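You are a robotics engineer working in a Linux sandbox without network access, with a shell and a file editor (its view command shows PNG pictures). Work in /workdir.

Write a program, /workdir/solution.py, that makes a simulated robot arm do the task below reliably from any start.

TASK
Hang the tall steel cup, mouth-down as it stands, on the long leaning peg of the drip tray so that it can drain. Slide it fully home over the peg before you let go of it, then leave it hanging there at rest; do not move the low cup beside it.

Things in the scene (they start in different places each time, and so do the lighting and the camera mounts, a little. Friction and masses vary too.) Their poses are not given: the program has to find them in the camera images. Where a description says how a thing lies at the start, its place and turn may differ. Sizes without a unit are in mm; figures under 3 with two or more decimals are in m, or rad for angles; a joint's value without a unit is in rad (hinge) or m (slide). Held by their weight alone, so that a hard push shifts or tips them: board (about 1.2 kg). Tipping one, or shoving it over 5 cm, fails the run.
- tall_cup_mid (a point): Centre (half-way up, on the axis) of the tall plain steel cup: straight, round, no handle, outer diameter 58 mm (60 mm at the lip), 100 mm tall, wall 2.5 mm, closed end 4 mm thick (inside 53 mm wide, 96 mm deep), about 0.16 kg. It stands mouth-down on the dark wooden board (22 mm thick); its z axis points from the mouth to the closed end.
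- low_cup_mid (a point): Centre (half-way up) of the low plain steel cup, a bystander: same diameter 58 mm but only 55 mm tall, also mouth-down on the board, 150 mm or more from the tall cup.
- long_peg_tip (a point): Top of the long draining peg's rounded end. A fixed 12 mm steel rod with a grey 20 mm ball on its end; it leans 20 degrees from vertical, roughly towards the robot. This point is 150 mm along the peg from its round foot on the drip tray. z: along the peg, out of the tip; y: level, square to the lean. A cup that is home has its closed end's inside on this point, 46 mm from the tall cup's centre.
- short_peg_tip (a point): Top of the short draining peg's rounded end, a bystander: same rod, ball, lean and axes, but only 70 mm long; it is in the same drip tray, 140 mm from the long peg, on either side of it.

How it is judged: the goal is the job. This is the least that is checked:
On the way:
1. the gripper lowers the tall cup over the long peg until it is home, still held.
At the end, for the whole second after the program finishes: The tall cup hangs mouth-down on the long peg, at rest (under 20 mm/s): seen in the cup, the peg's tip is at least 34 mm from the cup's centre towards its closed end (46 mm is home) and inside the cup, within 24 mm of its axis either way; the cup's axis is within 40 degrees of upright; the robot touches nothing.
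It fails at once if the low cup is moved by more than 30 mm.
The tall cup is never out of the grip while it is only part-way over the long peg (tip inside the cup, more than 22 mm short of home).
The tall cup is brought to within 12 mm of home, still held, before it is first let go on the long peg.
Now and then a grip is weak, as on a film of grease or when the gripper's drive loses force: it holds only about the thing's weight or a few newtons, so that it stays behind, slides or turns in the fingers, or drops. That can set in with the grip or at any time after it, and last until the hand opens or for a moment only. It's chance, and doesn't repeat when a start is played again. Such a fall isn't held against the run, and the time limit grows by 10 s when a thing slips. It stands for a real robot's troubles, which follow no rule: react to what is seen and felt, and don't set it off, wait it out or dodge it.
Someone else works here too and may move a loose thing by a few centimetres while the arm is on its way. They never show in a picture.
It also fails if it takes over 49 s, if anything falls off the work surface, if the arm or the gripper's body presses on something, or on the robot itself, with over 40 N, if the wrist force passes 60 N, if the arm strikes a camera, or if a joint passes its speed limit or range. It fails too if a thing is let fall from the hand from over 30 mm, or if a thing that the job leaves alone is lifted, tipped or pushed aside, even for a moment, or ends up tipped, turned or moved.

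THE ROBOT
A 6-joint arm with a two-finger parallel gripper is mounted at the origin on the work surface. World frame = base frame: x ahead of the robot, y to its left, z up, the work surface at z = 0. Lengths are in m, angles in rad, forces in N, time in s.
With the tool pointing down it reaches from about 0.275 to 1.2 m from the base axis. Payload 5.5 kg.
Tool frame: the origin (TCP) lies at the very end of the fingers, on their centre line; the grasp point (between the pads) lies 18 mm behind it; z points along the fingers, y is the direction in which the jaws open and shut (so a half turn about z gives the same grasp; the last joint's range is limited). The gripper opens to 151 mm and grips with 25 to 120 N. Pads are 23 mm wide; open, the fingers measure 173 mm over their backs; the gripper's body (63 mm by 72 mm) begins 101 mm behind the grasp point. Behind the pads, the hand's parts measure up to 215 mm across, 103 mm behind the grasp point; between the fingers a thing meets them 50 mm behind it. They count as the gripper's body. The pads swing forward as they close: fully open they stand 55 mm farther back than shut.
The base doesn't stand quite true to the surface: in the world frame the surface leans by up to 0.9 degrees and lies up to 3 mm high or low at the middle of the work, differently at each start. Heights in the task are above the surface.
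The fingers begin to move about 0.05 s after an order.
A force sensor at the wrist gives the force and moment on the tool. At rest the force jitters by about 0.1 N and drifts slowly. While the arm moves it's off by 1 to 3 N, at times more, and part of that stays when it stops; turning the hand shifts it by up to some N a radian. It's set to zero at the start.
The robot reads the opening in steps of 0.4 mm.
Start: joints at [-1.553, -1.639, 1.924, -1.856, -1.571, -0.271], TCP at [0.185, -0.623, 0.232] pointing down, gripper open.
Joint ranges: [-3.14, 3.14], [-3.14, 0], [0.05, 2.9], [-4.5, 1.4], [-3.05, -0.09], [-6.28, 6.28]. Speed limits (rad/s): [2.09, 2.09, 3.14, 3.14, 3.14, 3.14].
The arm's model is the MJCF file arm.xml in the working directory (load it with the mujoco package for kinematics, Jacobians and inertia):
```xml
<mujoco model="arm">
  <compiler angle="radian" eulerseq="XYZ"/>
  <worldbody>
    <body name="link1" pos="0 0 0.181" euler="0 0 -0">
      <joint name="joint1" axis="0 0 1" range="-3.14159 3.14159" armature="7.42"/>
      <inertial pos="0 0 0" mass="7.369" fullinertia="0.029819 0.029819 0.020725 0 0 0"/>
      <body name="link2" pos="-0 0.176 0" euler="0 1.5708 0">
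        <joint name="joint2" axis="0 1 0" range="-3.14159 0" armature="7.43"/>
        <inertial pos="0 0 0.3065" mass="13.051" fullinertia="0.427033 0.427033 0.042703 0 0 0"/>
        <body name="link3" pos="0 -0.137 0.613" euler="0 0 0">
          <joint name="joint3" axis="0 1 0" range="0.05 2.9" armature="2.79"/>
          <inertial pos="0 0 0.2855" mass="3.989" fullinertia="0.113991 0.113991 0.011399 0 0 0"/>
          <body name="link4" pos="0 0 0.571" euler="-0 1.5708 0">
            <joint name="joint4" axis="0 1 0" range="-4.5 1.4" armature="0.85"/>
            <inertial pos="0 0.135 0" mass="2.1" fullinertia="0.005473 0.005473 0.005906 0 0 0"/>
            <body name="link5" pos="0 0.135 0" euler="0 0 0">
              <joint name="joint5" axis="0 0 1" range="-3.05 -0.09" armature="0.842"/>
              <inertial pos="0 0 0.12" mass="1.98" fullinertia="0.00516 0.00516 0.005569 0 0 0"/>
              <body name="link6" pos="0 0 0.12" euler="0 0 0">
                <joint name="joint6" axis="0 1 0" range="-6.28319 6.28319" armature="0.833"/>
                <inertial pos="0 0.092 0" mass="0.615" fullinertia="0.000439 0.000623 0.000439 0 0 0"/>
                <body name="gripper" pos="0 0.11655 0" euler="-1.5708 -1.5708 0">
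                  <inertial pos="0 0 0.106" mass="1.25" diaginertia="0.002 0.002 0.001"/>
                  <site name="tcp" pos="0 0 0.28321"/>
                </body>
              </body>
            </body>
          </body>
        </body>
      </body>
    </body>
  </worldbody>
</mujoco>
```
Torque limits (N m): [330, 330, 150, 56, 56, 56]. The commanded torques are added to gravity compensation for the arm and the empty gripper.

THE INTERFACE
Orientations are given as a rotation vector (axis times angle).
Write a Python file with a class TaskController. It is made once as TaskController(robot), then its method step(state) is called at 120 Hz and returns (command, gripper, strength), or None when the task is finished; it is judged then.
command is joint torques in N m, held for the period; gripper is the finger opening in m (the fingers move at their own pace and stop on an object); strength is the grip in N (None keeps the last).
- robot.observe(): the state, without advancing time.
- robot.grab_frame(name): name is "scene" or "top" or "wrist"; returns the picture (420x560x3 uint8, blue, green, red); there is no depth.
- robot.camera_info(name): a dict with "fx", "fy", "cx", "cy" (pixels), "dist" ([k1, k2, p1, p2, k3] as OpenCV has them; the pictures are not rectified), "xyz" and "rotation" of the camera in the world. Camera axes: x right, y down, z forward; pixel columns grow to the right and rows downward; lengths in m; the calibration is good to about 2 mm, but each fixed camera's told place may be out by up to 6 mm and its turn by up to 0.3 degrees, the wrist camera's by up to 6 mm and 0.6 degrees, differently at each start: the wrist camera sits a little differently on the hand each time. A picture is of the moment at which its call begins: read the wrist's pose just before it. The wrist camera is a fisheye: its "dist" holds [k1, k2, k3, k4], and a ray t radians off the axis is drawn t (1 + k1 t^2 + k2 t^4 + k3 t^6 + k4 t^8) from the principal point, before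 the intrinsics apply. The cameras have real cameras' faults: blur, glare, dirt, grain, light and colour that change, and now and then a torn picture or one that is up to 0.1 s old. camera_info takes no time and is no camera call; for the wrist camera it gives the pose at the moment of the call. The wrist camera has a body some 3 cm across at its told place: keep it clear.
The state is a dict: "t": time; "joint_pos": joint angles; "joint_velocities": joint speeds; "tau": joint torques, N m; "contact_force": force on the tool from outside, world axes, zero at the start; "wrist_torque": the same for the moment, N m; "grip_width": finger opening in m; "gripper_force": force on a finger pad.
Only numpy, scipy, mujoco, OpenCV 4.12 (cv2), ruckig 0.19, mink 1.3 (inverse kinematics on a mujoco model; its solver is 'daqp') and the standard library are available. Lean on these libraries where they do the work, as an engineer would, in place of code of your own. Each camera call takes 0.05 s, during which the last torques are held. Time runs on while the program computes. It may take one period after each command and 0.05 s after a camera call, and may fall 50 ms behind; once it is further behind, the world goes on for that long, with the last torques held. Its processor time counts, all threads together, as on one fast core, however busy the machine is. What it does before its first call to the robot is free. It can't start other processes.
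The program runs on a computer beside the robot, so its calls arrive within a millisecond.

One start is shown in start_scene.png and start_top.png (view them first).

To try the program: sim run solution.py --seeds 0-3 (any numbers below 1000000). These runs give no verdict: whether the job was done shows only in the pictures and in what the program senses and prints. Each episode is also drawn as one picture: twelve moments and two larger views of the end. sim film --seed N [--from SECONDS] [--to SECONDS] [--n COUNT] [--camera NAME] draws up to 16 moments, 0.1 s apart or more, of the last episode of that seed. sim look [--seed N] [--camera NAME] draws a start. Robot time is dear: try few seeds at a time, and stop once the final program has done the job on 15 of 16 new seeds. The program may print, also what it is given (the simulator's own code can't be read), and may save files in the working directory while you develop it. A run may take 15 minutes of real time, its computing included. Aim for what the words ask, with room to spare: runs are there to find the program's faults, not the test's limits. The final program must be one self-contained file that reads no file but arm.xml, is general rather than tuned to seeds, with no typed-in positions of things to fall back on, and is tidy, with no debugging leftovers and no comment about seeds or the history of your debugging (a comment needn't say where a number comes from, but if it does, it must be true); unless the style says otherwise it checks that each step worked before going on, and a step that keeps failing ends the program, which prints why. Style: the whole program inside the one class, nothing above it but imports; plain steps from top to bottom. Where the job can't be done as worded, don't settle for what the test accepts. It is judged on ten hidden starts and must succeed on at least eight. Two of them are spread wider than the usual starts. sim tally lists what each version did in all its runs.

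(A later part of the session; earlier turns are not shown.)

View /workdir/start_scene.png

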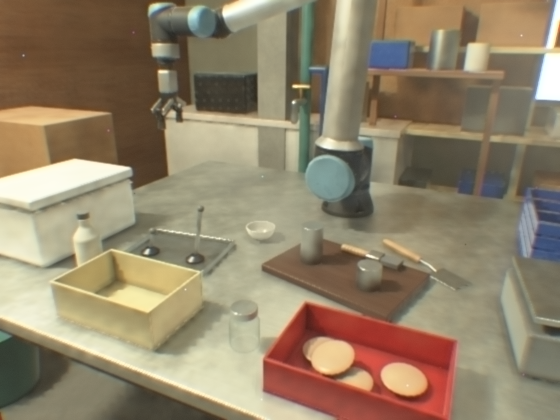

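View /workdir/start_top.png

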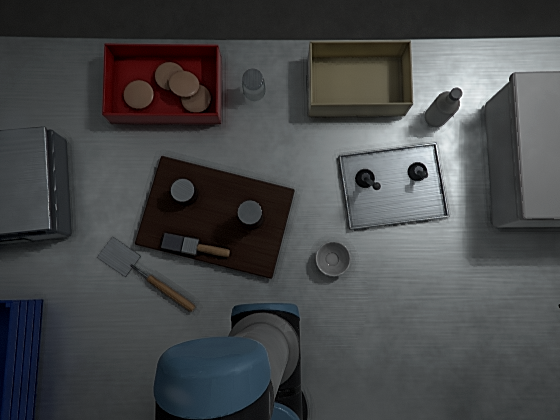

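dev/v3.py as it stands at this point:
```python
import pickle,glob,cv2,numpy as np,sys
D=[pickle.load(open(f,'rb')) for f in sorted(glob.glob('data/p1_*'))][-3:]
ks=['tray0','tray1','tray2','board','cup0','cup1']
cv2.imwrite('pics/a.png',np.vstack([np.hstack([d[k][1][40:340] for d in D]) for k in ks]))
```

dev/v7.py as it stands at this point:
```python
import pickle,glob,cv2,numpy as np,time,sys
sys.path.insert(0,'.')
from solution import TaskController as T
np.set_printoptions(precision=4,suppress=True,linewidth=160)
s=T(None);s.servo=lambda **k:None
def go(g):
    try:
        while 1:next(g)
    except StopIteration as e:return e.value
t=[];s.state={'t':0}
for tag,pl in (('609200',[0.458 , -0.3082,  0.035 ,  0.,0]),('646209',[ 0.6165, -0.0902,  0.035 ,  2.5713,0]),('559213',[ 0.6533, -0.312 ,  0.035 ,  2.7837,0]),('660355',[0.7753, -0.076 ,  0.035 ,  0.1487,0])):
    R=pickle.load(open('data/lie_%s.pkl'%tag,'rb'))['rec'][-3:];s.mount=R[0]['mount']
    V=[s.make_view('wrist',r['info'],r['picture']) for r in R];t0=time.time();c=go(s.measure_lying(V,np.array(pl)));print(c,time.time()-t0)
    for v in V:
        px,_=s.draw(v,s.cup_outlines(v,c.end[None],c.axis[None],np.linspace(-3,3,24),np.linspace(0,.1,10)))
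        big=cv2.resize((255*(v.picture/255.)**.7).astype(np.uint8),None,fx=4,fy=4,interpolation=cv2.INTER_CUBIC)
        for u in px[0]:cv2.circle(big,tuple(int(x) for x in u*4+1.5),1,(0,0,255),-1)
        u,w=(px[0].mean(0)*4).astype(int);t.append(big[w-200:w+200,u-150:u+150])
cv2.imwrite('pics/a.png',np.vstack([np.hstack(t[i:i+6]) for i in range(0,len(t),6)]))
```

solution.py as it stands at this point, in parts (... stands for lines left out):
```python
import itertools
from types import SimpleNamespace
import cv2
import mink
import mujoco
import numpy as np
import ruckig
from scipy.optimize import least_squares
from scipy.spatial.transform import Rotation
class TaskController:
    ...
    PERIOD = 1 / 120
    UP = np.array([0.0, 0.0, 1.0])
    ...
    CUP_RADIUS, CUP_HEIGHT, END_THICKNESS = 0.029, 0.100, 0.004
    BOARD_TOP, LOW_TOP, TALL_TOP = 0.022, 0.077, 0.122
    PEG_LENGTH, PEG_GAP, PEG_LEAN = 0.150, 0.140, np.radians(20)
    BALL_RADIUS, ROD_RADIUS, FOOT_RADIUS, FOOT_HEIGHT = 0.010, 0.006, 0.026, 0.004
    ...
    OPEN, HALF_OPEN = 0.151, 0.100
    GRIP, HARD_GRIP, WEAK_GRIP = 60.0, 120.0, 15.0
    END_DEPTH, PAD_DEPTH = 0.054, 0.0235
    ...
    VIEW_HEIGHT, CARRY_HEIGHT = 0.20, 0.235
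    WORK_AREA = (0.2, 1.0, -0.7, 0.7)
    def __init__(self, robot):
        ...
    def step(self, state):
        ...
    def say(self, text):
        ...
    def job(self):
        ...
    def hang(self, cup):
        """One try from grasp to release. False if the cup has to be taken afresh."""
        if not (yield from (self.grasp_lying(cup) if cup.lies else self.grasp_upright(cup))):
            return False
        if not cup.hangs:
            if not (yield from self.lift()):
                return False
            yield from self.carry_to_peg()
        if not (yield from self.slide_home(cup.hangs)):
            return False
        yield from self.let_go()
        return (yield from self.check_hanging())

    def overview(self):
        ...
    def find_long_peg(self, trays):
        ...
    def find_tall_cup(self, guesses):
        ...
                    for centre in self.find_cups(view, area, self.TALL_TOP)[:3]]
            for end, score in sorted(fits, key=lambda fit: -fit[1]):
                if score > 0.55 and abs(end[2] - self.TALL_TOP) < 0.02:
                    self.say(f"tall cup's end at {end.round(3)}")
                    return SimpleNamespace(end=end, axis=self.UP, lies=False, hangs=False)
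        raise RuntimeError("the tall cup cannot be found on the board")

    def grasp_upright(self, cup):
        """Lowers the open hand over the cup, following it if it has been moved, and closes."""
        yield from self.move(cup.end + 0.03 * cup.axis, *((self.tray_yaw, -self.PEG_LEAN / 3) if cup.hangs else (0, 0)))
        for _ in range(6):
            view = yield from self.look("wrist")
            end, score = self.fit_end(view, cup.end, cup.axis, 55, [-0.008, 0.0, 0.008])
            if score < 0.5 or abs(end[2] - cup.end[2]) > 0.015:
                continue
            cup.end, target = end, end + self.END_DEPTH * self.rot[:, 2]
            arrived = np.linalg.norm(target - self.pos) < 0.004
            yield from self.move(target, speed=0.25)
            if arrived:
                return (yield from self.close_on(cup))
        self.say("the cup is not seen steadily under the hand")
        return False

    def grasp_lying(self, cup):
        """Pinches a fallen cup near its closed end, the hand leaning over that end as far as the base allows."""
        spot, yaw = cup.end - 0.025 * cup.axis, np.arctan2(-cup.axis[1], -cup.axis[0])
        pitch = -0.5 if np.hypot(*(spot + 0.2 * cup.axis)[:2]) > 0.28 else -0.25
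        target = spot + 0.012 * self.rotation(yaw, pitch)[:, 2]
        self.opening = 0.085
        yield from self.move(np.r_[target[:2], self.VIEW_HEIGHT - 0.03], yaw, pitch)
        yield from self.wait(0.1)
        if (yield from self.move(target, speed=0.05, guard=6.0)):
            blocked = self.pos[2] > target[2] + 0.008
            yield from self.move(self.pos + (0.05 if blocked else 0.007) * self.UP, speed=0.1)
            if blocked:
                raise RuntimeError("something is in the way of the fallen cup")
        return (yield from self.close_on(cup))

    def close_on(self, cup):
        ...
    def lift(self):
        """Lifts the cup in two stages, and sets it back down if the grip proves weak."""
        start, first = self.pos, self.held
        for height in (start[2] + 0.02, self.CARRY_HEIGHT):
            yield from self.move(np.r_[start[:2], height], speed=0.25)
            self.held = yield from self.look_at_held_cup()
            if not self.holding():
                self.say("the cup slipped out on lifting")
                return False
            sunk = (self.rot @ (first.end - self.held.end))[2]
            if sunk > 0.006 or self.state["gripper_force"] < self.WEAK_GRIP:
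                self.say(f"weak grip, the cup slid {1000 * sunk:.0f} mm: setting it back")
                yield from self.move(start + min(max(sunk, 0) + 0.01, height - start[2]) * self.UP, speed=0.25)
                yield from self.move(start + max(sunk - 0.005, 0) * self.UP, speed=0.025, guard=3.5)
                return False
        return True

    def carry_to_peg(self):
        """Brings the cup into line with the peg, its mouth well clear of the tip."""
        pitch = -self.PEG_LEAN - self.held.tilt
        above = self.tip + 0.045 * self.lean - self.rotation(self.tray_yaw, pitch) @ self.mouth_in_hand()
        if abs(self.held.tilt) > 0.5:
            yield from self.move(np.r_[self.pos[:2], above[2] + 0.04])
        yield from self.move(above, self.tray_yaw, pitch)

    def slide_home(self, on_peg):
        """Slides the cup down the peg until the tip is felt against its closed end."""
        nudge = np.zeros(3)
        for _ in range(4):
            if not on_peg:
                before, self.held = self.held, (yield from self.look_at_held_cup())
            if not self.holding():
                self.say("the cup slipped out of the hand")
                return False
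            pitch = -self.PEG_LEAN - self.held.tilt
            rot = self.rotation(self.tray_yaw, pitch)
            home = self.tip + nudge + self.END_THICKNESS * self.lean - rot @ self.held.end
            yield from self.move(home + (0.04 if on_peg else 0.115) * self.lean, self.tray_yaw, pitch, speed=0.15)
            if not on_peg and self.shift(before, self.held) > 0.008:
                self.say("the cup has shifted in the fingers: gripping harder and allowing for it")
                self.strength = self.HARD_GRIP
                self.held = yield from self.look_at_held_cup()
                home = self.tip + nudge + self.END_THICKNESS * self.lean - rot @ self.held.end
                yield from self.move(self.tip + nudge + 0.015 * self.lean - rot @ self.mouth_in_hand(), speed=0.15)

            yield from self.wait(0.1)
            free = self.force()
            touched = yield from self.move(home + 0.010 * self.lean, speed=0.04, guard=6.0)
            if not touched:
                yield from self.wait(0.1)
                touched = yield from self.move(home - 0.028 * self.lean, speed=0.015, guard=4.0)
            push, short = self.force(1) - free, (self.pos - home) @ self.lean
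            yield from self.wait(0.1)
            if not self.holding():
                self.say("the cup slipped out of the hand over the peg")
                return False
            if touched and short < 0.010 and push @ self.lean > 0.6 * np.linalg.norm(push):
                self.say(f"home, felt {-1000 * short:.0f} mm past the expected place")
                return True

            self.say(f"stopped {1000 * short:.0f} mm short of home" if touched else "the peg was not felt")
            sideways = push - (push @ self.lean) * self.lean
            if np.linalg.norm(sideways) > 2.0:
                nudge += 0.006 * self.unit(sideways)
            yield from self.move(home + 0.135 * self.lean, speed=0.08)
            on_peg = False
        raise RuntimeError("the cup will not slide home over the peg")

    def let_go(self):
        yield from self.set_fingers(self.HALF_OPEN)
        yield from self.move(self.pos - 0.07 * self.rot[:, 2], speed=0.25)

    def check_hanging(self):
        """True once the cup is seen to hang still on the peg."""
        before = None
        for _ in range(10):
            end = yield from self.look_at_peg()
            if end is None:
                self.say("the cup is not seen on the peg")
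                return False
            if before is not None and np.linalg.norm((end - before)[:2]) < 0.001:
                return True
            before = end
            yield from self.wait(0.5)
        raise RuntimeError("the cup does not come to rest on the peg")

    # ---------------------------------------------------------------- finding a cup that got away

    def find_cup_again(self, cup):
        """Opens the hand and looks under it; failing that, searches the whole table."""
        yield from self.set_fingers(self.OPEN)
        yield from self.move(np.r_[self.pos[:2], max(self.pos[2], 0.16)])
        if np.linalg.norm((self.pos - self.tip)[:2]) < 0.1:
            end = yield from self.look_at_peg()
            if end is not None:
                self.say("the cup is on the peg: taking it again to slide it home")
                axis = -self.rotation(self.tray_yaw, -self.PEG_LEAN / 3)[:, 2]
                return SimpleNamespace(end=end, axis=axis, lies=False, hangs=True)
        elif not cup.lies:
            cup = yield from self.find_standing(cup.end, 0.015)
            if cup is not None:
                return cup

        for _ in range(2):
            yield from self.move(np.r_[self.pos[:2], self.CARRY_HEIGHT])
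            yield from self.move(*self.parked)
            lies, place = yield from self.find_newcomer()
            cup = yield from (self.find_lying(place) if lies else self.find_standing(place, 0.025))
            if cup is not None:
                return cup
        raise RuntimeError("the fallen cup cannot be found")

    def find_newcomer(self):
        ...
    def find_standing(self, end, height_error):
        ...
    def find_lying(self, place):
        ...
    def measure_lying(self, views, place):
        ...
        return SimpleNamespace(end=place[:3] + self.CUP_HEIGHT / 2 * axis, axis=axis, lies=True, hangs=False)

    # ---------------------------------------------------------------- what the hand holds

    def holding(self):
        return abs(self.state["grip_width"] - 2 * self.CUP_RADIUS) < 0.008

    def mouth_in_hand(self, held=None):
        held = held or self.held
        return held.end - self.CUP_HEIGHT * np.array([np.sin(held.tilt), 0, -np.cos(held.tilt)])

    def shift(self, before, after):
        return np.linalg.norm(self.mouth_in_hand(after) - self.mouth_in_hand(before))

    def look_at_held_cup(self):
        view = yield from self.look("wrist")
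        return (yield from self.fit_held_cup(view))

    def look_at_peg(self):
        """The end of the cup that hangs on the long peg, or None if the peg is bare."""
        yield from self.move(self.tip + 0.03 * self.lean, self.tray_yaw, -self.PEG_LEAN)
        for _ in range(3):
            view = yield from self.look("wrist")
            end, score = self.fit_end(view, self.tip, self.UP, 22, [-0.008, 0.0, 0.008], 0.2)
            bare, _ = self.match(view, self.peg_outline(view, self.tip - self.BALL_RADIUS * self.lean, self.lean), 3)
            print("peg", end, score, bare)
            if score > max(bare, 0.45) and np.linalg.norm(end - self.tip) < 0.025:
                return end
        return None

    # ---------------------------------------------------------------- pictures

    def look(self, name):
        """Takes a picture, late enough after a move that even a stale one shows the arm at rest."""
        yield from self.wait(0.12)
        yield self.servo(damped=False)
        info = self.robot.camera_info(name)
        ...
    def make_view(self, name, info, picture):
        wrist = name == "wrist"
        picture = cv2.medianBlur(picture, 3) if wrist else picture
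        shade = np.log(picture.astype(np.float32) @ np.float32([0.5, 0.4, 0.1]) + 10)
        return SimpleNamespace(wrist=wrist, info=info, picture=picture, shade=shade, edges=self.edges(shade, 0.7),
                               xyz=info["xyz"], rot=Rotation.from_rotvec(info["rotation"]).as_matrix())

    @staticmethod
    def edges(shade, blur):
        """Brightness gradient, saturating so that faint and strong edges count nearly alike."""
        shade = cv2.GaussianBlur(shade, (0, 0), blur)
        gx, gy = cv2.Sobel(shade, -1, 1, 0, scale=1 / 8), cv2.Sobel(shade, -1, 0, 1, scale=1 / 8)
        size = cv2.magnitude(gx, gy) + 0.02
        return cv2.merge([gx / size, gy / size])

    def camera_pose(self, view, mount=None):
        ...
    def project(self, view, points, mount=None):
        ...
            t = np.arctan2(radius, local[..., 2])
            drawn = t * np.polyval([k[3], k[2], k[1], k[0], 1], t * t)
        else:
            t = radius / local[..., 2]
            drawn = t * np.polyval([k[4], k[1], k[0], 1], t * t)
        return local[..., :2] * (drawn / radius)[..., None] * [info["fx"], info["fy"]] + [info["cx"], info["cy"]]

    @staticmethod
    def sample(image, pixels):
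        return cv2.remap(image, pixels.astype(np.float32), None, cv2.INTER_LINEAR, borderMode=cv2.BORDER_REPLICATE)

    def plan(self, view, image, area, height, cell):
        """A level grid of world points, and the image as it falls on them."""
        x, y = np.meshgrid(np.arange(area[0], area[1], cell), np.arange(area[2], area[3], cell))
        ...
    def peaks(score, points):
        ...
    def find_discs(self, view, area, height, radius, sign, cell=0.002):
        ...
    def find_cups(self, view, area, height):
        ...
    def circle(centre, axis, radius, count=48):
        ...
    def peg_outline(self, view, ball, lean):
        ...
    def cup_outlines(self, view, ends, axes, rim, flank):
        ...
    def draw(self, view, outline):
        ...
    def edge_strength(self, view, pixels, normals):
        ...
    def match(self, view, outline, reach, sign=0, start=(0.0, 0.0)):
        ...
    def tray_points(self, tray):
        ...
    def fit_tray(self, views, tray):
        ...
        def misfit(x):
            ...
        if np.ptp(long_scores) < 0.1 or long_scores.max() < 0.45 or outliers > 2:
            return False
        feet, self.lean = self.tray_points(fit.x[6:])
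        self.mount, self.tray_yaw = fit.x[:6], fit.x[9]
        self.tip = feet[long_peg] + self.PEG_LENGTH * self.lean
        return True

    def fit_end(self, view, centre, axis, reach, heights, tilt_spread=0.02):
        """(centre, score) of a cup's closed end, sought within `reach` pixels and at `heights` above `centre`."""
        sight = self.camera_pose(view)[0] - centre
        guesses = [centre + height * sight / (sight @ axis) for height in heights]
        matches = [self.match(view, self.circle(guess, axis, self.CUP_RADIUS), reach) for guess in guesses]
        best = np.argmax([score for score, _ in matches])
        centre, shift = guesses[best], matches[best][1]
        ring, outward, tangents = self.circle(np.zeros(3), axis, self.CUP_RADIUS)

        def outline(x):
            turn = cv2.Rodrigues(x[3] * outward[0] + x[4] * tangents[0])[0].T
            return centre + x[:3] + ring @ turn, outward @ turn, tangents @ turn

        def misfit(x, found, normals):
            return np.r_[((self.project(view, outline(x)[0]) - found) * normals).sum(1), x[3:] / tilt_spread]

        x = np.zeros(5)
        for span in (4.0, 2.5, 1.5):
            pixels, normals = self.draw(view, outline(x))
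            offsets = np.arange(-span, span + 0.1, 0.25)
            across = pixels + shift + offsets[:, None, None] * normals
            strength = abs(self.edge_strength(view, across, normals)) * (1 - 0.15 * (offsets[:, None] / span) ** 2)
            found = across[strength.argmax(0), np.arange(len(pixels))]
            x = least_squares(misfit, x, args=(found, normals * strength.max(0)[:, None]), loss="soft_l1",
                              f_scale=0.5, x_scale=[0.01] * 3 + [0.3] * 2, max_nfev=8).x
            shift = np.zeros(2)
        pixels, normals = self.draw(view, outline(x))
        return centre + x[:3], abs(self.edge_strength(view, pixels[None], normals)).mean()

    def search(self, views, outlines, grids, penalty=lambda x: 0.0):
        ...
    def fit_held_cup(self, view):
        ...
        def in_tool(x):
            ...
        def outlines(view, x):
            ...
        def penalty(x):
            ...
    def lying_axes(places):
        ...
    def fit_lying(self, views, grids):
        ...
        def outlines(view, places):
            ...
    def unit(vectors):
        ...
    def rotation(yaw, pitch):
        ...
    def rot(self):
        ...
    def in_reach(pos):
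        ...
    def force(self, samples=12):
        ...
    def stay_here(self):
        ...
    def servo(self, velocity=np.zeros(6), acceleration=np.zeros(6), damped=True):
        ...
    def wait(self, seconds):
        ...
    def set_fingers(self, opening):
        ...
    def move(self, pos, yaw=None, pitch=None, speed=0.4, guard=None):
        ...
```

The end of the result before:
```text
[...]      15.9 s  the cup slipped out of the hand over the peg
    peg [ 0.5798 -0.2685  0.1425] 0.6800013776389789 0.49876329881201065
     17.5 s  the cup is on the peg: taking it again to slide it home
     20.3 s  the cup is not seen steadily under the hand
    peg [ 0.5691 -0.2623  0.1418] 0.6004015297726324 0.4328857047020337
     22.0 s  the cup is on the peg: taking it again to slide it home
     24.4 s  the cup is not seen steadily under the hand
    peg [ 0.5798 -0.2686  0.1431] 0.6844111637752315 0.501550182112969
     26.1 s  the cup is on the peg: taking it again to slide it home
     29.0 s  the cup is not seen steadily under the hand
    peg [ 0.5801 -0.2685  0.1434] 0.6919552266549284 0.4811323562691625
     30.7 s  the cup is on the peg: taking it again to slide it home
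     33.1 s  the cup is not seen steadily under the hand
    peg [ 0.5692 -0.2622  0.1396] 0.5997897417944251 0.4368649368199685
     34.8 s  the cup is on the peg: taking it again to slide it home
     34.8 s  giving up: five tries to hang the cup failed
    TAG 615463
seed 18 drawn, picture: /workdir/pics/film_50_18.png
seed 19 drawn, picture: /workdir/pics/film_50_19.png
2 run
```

```bash
cd /workdir; cp data/r_599678.pkl data/peg_a.pkl; cp data/r_615463.pkl data/peg_b.pkl; python - <<'E'
import pickle,cv2,numpy as np
np.set_printoptions(precision=3,suppress=True,linewidth=160)
t=[]
for f,ts in (('peg_a',(8.5,9.5,10.7,11.4,14.1,25.3,26.3,28.2)),('peg_b',(14.3,17.4,18.2,19,19.6,20.2,21.9,23))):
    d=pickle.load(open('data/%s.pkl'%f,'rb'));R=d['rec']
    for x in ts:
        r=min(R,key=lambda r:abs(r['t']-x));im=cv2.resize((255*(r['picture'][110:330,150:400]/255.)**.7).astype(np.uint8),None,fx=2,fy=2);cv2.putText(im,'t=%.1f'%r['t'],(5,20),0,.7,(0,255,255),2);t.append(im)
    L=d['log']
    if f=='peg_a':print(L[(L[:,0]>10)&(L[:,0]<12.6)][::8][:,[0,3,4,5,6,10,11]])
cv2.imwrite('pics/a.png',np.vstack([np.hstack(t[i:i+4]) for i in range(0,len(t),4)]))
E
```

View /workdir/pics/a.png

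```text
[[10.008  0.067  0.438 -0.604  0.173  0.105  0.   ]
 [10.075  0.067 -0.19  -0.831  0.127  0.091  0.   ]
 [10.142  0.067 -0.041 -0.814 -0.101  0.079  0.   ]
 [10.208  0.067 -0.038 -0.252 -0.136  0.069  0.   ]
 [10.275  0.067 -6.083 -0.3   25.748  0.058 27.367]
 [10.342  0.067 -0.401 -0.803  7.641  0.057 63.897]
 [10.408  0.067 -0.33  -0.941  9.683  0.057 64.045]
 [10.475  0.067 -0.279 -0.908 10.716  0.057 64.097]
 [10.542  0.067 -0.501 -0.789 12.698  0.057 64.158]
 [10.658  0.067 -0.101 -0.652 13.635  0.057 64.367]
 [10.725  0.067 -0.316 -0.882 16.028  0.057 64.528]
 [10.792  0.068  0.198 -0.45  -2.85   0.057 63.171]
 [10.858  0.071  0.18  -0.432 -3.144  0.058 34.112]
 [10.925  0.078  0.344 -0.633 -2.239  0.059 15.673]
 [10.992  0.084  0.37  -1.159 -1.127  0.057 66.541]
 [11.058  0.087 -0.184 -0.521 -0.869  0.057 66.583]
 [11.125  0.087  0.406 -1.02  -2.259  0.057 66.61 ]
 [11.192  0.087  0.761 -0.721 -1.819  0.057 66.616]
 [11.258  0.087 -0.04  -0.574 -2.233  0.057 66.631]
 [11.375  0.087  0.251 -0.941 -1.717  0.057 66.652]
 [11.442  0.087  0.031 -0.591 -2.143  0.057 66.654]
 [11.508  0.086  0.124 -0.948 -0.911  0.057 66.647]
 [11.575  0.085  0.439 -0.974 -1.407  0.057 66.653]
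 [11.642  0.083  0.545 -0.601 -1.835  0.057 66.653]
 [11.708  0.081  0.374 -1.113 -1.662  0.057 66.654]
 [11.775  0.08   0.487 -0.862 -1.708  0.057 66.654]
 [11.842  0.078 -0.311 -0.835 -2.101  0.057 66.655]
 [11.908  0.076  0.536 -0.247 -1.671  0.057 66.652]
 [11.975  0.075 -0.173 -0.531 -3.295  0.057 66.663]
 [12.042  0.075 -0.155 -0.835 -1.843  0.057 66.652]
 [12.108  0.075 -0.521 -0.924 -0.142  0.061  0.   ]
 [12.175  0.075  0.112 -0.911  0.188  0.071  0.   ]
 [12.242  0.075  0.172 -1.347 -0.097  0.082  0.   ]
 [12.308  0.075  0.176 -1.111  0.052  0.093  0.   ]
 [12.375  0.075  0.01  -0.757  0.186  0.103  0.   ]
 [12.442  0.075  0.087 -0.861  0.525  0.114  0.   ]
 [12.508  0.075  0.031 -0.535  0.904  0.125  0.   ]
 [12.575  0.075 -0.008 -0.48  -0.333  0.135  0.   ]]
```

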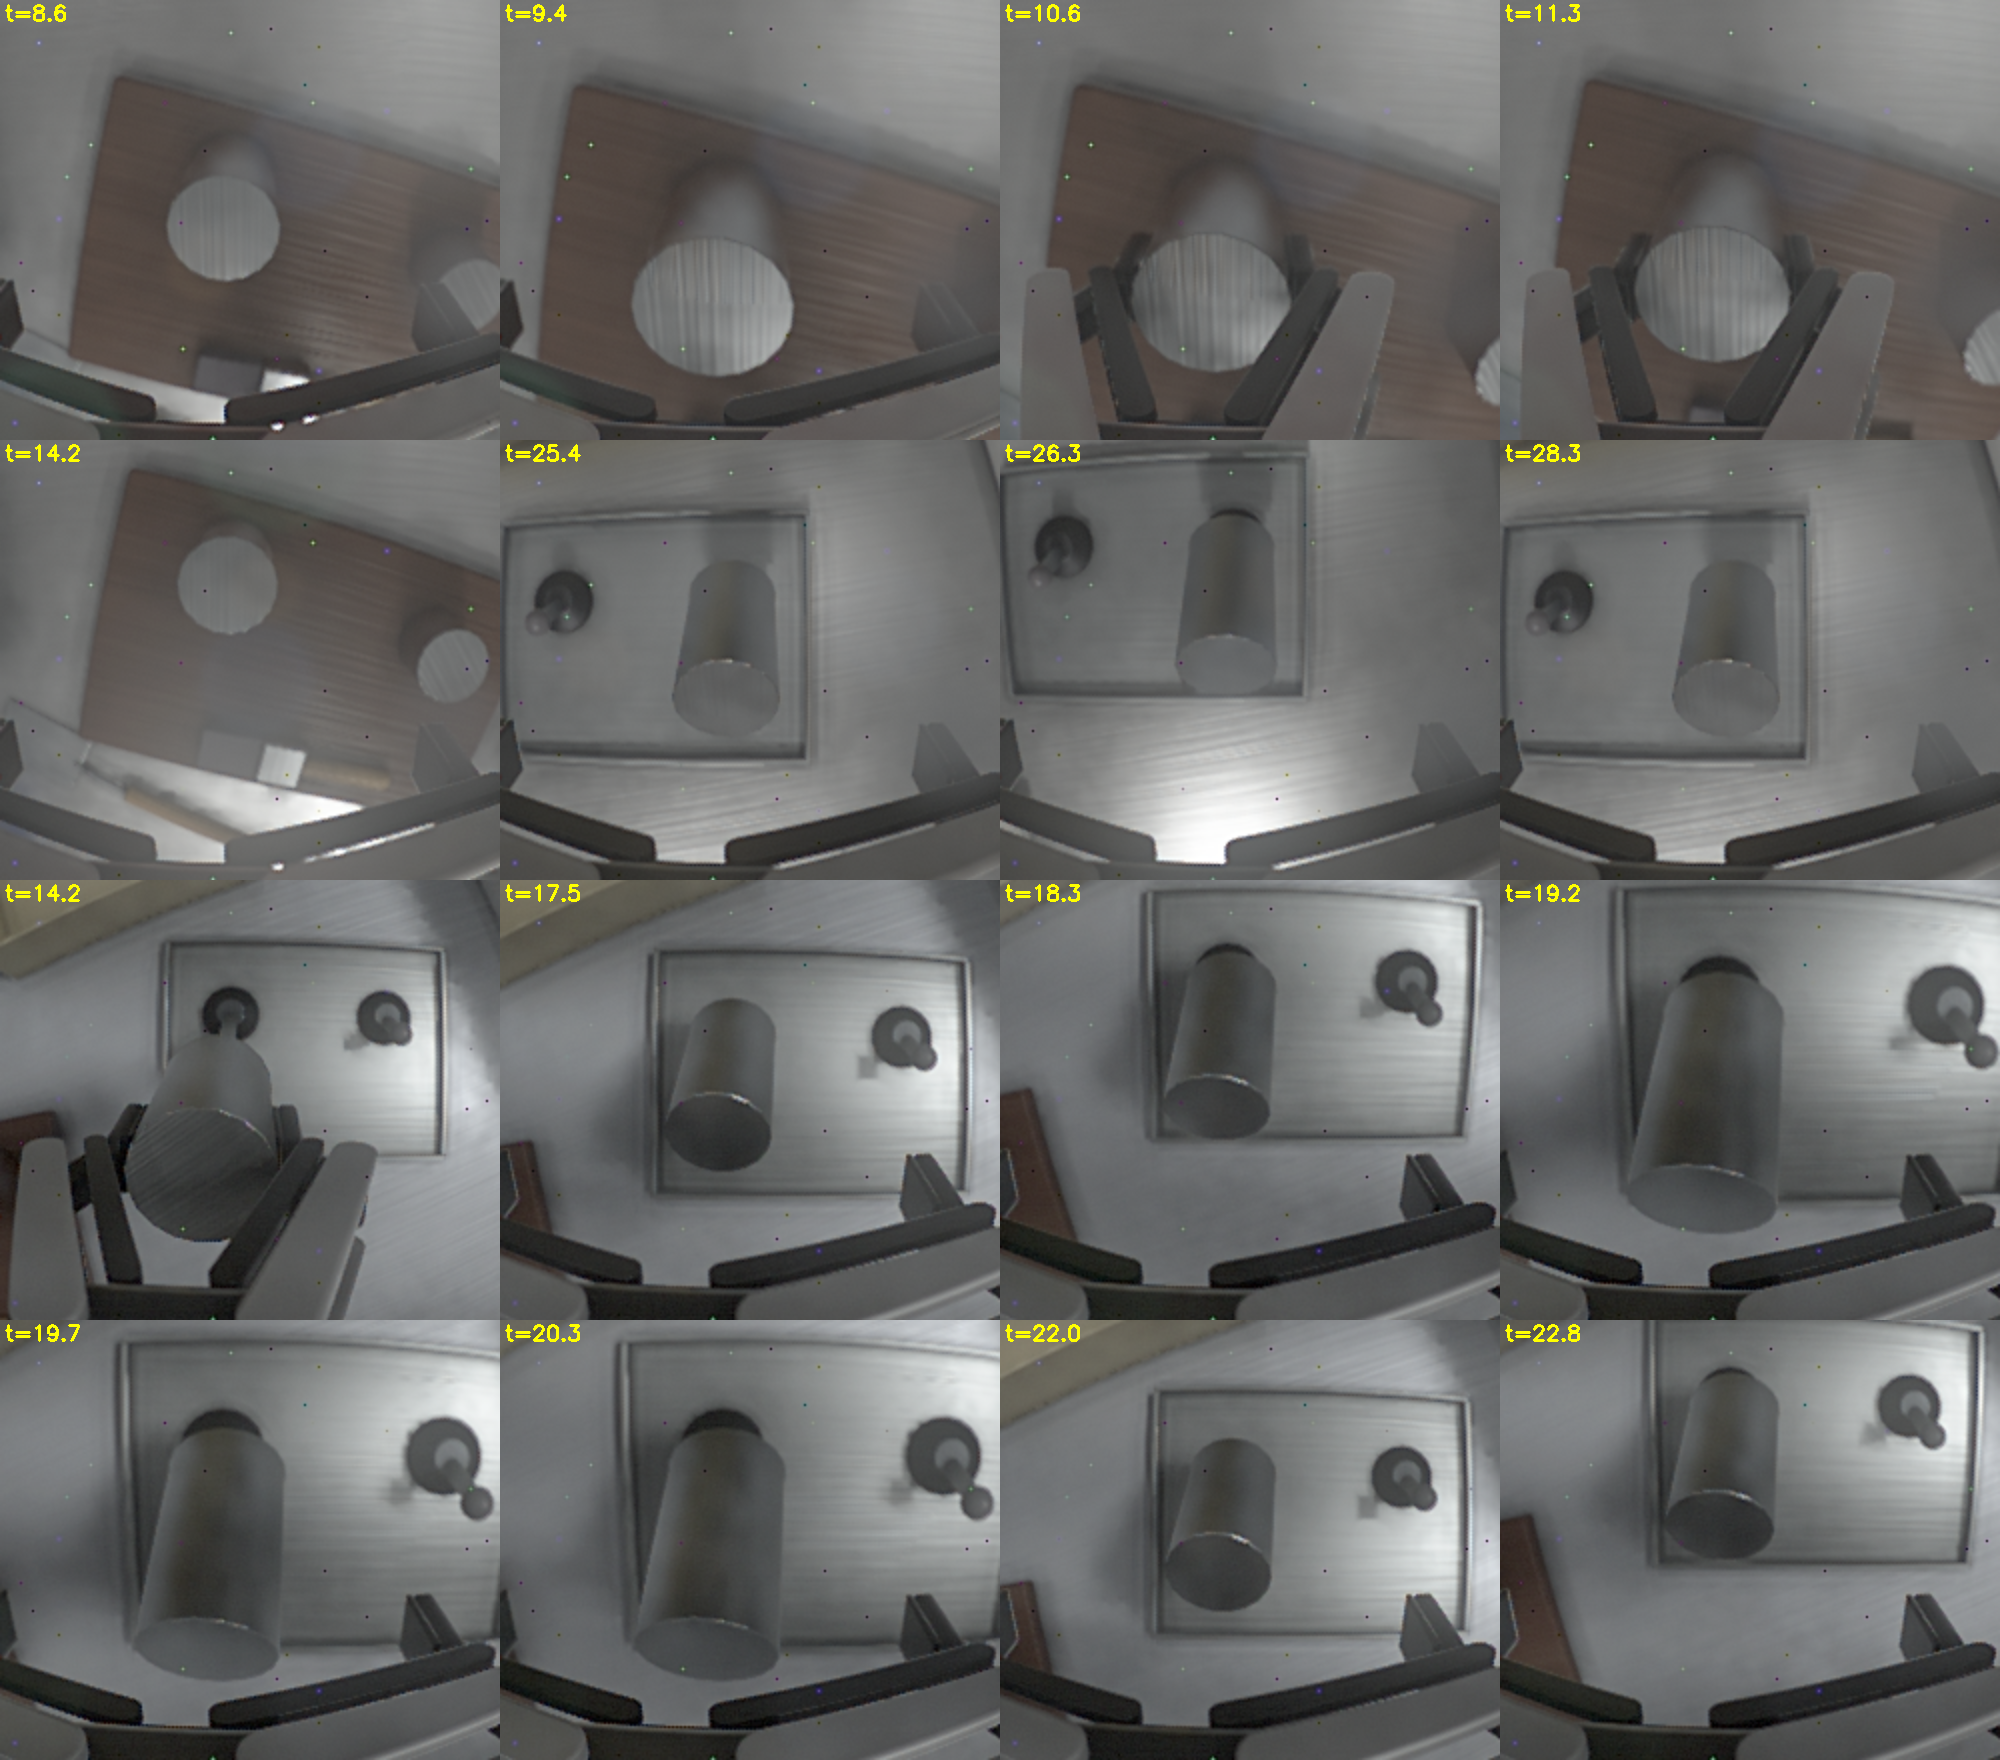

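```bash
cd /workdir; python - <<'E'
s=open('solution.py').read()
def rep(a,b):
    global s
    assert a in s,a
    s=s.replace(a,b)
def between(a,b,new):
    global s
    i=s.index(a);j=s.index(b,i);s=s[:i]+new+s[j:]
between('    def look_at_peg','    # ---------------------------------------------------------------- pictures','''    def look_at_peg(self):
        """The cup that hangs on the long peg, or None if the peg is bare."""
        yield from self.move(self.tip + 0.035 * self.UP, self.tray_yaw, 0.0)
        for _ in range(2):
            view = yield from self.look("wrist")
            cup, score = yield from self.fit_hanging(view)
            bare, _ = self.match(view, self.peg_outline(view, self.tip - self.BALL_RADIUS * self.lean, self.lean), 3)
            print("peg", cup.end - self.tip, cup.axis, score, bare)
            if score > max(bare, 0.45):
                return cup
        return None

''')
rep('''    @staticmethod
    def lying_axes''','''    def fit_hanging(self, view):
        """(cup, score) for a cup on the long peg's ball. It may be tilted and off centre both ways."""
        ball, frame = self.tip - self.BALL_RADIUS * self.lean, self.rotation(self.tray_yaw, 0.0)

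        def poses(x):
            axes = self.unit(np.c_[np.tan(x[:, :2]), -np.ones(len(x))] @ frame.T)
            across = self.unit(np.cross(axes, frame[:, 1]))
            return ball + x[:, 2:3] * across + x[:, 3:4] * frame[:, 1] + x[:, 4:5] * axes, axes

        def outlines(view, x):
            return self.cup_outlines(view, *poses(x), np.linspace(-3.0, 3.0, 28), np.linspace(0.02, 0.09, 6))

        grids = [np.arange(-0.7, 0.01, 0.1), [-0.15, 0.0, 0.15], np.arange(-0.021, 0.022, 0.003),
                 np.arange(-0.012, 0.013, 0.004), [0.005, 0.012]]
        best, score = yield from self.search([view], outlines, grids)
        (end,), (axis,) = poses(best[None])
        outline = [part[0] for part in outlines(view, best[None])]
        return SimpleNamespace(end=end, axis=axis, outline=outline, lies=False, hangs=True), score

    @staticmethod
    def lying_axes''')
between('    def check_hanging','    # ---------------------------------------------------------------- finding a cup','''    def check_hanging(self):
        """True once the cup is seen to hang on the peg, near upright and still."""
        cup = yield from self.look_at_peg()
        if cup is None or cup.axis[2] < np.cos(np.radians(33)):
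            self.say("the cup does not hang well on the peg")
            return False
        before = None
        for _ in range(10):
            view = yield from self.look("wrist")
            _, shift = self.match(view, cup.outline, 3)
            if before is not None and np.linalg.norm(shift - before) < 0.6:
                self.say(f"the cup hangs still, {np.degrees(np.arccos(cup.axis[2])):.0f} degrees from upright")
                return True
            before = shift
            yield from self.wait(0.2)
        raise RuntimeError("the cup does not come to rest on the peg")

''')
rep('''            end = yield from self.look_at_peg()
            if end is not None:
                self.say("the cup is on the peg: taking it again to slide it home")
                axis = -self.rotation(self.tray_yaw, -self.PEG_LEAN / 3)[:, 2]
                return SimpleNamespace(end=end, axis=axis, lies=False, hangs=True)
''','''            cup = yield from self.look_at_peg()
            if cup is not None:
                self.say("the cup is on the peg: taking it again to slide it home")
                return cup
''')
rep('''        yield from self.move(cup.end + 0.03 * cup.axis, *((self.tray_yaw, -self.PEG_LEAN / 3) if cup.hangs else (0, 0)))
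''','''        yield from self.move(cup.end + 0.03 * self.UP, 0.0, 0.0)
''')
rep("grasp_upright(self, cup)","grasp_standing(self, cup)")
rep("cup.end, target = end, end + self.END_DEPTH * self.rot[:, 2]","cup.end, target = end, end - self.END_DEPTH * self.UP")
rep('''        if not (yield from (self.grasp_lying(cup) if cup.lies else self.grasp_upright(cup))):
''','''        grasp = self.grasp_hanging if cup.hangs else self.grasp_lying if cup.lies else self.grasp_standing
        if not (yield from grasp(cup)):
''')
rep('''    def grasp_lying(self''','''    def grasp_hanging(self, cup):
        """Takes a cup that has slipped onto the peg, the hand in line with the peg."""
        target = cup.end - 0.026 * cup.axis - self.PAD_DEPTH * self.lean
        yield from self.move(target + 0.03 * self.lean, self.tray_yaw, -self.PEG_LEAN, speed=0.25)
        yield from self.move(target, speed=0.05, guard=6.0)
        return (yield from self.close_on(cup))

    def grasp_lying(self''')
rep("yield from self.move(start + max(sunk - 0.005, 0) * self.UP, speed=0.025, guard=3.5)","yield from self.move(start, speed=0.025, guard=3.5)")
between('    def slide_home','            yield from self.wait(0.1)\n            free','''    def slide_home(self, on_peg):
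        """Slides the cup down the peg until the tip is felt against its closed end."""
        nudge = np.zeros(3)
        for _ in range(4):
            if on_peg:
                pitch = -self.PEG_LEAN - self.held.tilt
                raised = self.tip + 0.04 * self.lean - self.rotation(self.tray_yaw, pitch) @ self.held.end
                yield from self.move(raised, pitch=pitch, speed=0.06)
            elif not (yield from self.aim_at_tip(nudge)):
                return False

            home = self.tip + nudge + self.END_THICKNESS * self.lean - self.rot @ self.held.end
''')
rep('''    def slide_home''','''    def aim_at_tip(self, nudge):
        """Sets the mouth just over the tip, allowing for how the cup now sits. False if it is lost."""
        for _ in range(2):
            before = self.mouth_in_hand()
            if self.holding():
                self.held = yield from self.look_at_held_cup()
            if not self.holding():
                self.say("the cup slipped out of the hand")
                return False
            shifted = np.linalg.norm(self.mouth_in_hand() - before) > 0.008
            if shifted:
                self.say("the cup has shifted in the fingers: gripping harder and allowing for it")
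                self.strength = self.HARD_GRIP
            pitch = np.clip(-self.PEG_LEAN - self.held.tilt, self.pitch - 0.15, self.pitch + 0.15)
            over = self.tip + nudge + 0.012 * self.lean - self.rotation(self.tray_yaw, pitch) @ self.mouth_in_hand()
            yield from self.move(over, pitch=pitch, speed=0.15)
            if not shifted:
                break
        return True

    def slide_home''')
between('    def mouth_in_hand','    def look_at_held_cup','''    def mouth_in_hand(self):
        return self.held.end - self.CUP_HEIGHT * np.array([np.sin(self.held.tilt), 0, -np.cos(self.held.tilt)])

''')
rep("def fit_end(self, view, centre, axis, reach, heights, tilt_spread=0.02):","def fit_end(self, view, centre, axis, reach, heights, tilt_spread=0.02):")
open('solution.py','w').write(s)
E
cat > dev/v8.py <<'E'
exec(open('dev/v7.py').read().split('for tag,pl')[0])
for f,ts in (('peg_a',(26.3,25.4)),('peg_b',(18.3,22.8)),('lie_609200',(16,)),('lie_559213',(16,)),('lie_646209',(17,)),('r_619898',(22,)),('r_634124',(22,)),('r_629432',(22,))):
  d=pickle.load(open('data/%s.pkl'%f,'rb'));s.tip,s.lean=d['tip'],d['lean'];s.tray_yaw=np.arctan2(-s.lean[1],-s.lean[0])
  for x in ts:
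    r=min(d['rec'],key=lambda r:abs(r['t']-x));s.mount=r['mount'];v=s.make_view('wrist',r['info'],r['picture'])
    t0=time.time();c,sc=go(s.fit_hanging(v));print(f,c.end-s.tip,np.degrees(np.arccos(c.axis[2])),sc,s.match(v,s.peg_outline(v,s.tip-.01*s.lean,s.lean),3)[0],time.time()-t0)
    px,_=s.draw(v,c.outline)
    big=cv2.resize((255*(v.picture/255.)**.7).astype(np.uint8),None,fx=3,fy=3,interpolation=cv2.INTER_CUBIC)
    for u in px:cv2.circle(big,tuple(int(x) for x in u*3+1),1,(0,0,255),-1)
    u,w=(px.mean(0)*3).astype(int);t.append(big[w-200:w+200,u-150:u+150])
cv2.imwrite('pics/a.png',np.vstack([np.hstack(t[i:i+6]) for i in range(0,len(t),6)]))
E
python dev/v8.py
```

View /workdir/pics/a.png

```text
peg_a [-0.0181  0.0029 -0.0118] 39.68193325074084 0.7086641450732051 0.43068387993025126 0.10335063934326172
peg_a [-0.0177  0.0027 -0.0123] 39.582753466750724 0.718082744821992 0.39819074739138194 0.10323953628540039
peg_b [-0.019   0.0085 -0.0133] 40.23833447301673 0.7732744202682087 0.4818832264410508 0.10554122924804688
peg_b [-0.0183  0.0074 -0.0132] 41.92118484296597 0.8099122393783896 0.48401325862287864 0.10855817794799805
lie_609200 [ 0.0201 -0.0083 -0.0087] 10.934863710209596 0.6257679897588939 0.6943545289115026 0.11096715927124023
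lie_559213 [0.0211 0.0035 0.    ] 10.01130691963859 0.7163162819521529 0.7021046082755735 0.11012458801269531
lie_646209 [ 0.0239  0.0005 -0.0045] 11.47261127919953 0.6419907139114857 0.7729700450432351 0.10968637466430664
r_619898 [ 0.0012 -0.0017  0.0004] 9.13683754330051 0.7660484494576744 0.2671417312006897 0.11259198188781738
r_634124 [ 0.0211 -0.0026 -0.0076] 10.934863710209564 0.6535572391143921 0.28039690159914277 0.10971546173095703
r_629432 [-0.0006 -0.     -0.0032] 9.212144488897504 0.7982199501423128 0.22644486992217638 0.11283469200134277
Traceback (most recent call last):
  File "/workdir/dev/v8.py", line 11, in <module>
    cv2.imwrite('pics/a.png',np.vstack([np.hstack(t[i:i+6]) for i in range(0,len(t),6)]))
                             ~~~~~~~~~^^^^^^^^^^^^^^^^^^^^^^^^^^^^^^^^^^^^^^^^^^^^^^^^^^
ValueError: all the input array dimensions except for the concatenation axis must match exactly, but along dimension 1, the array at index 0 has size 1800 and the array at index 1 has size 1200
```

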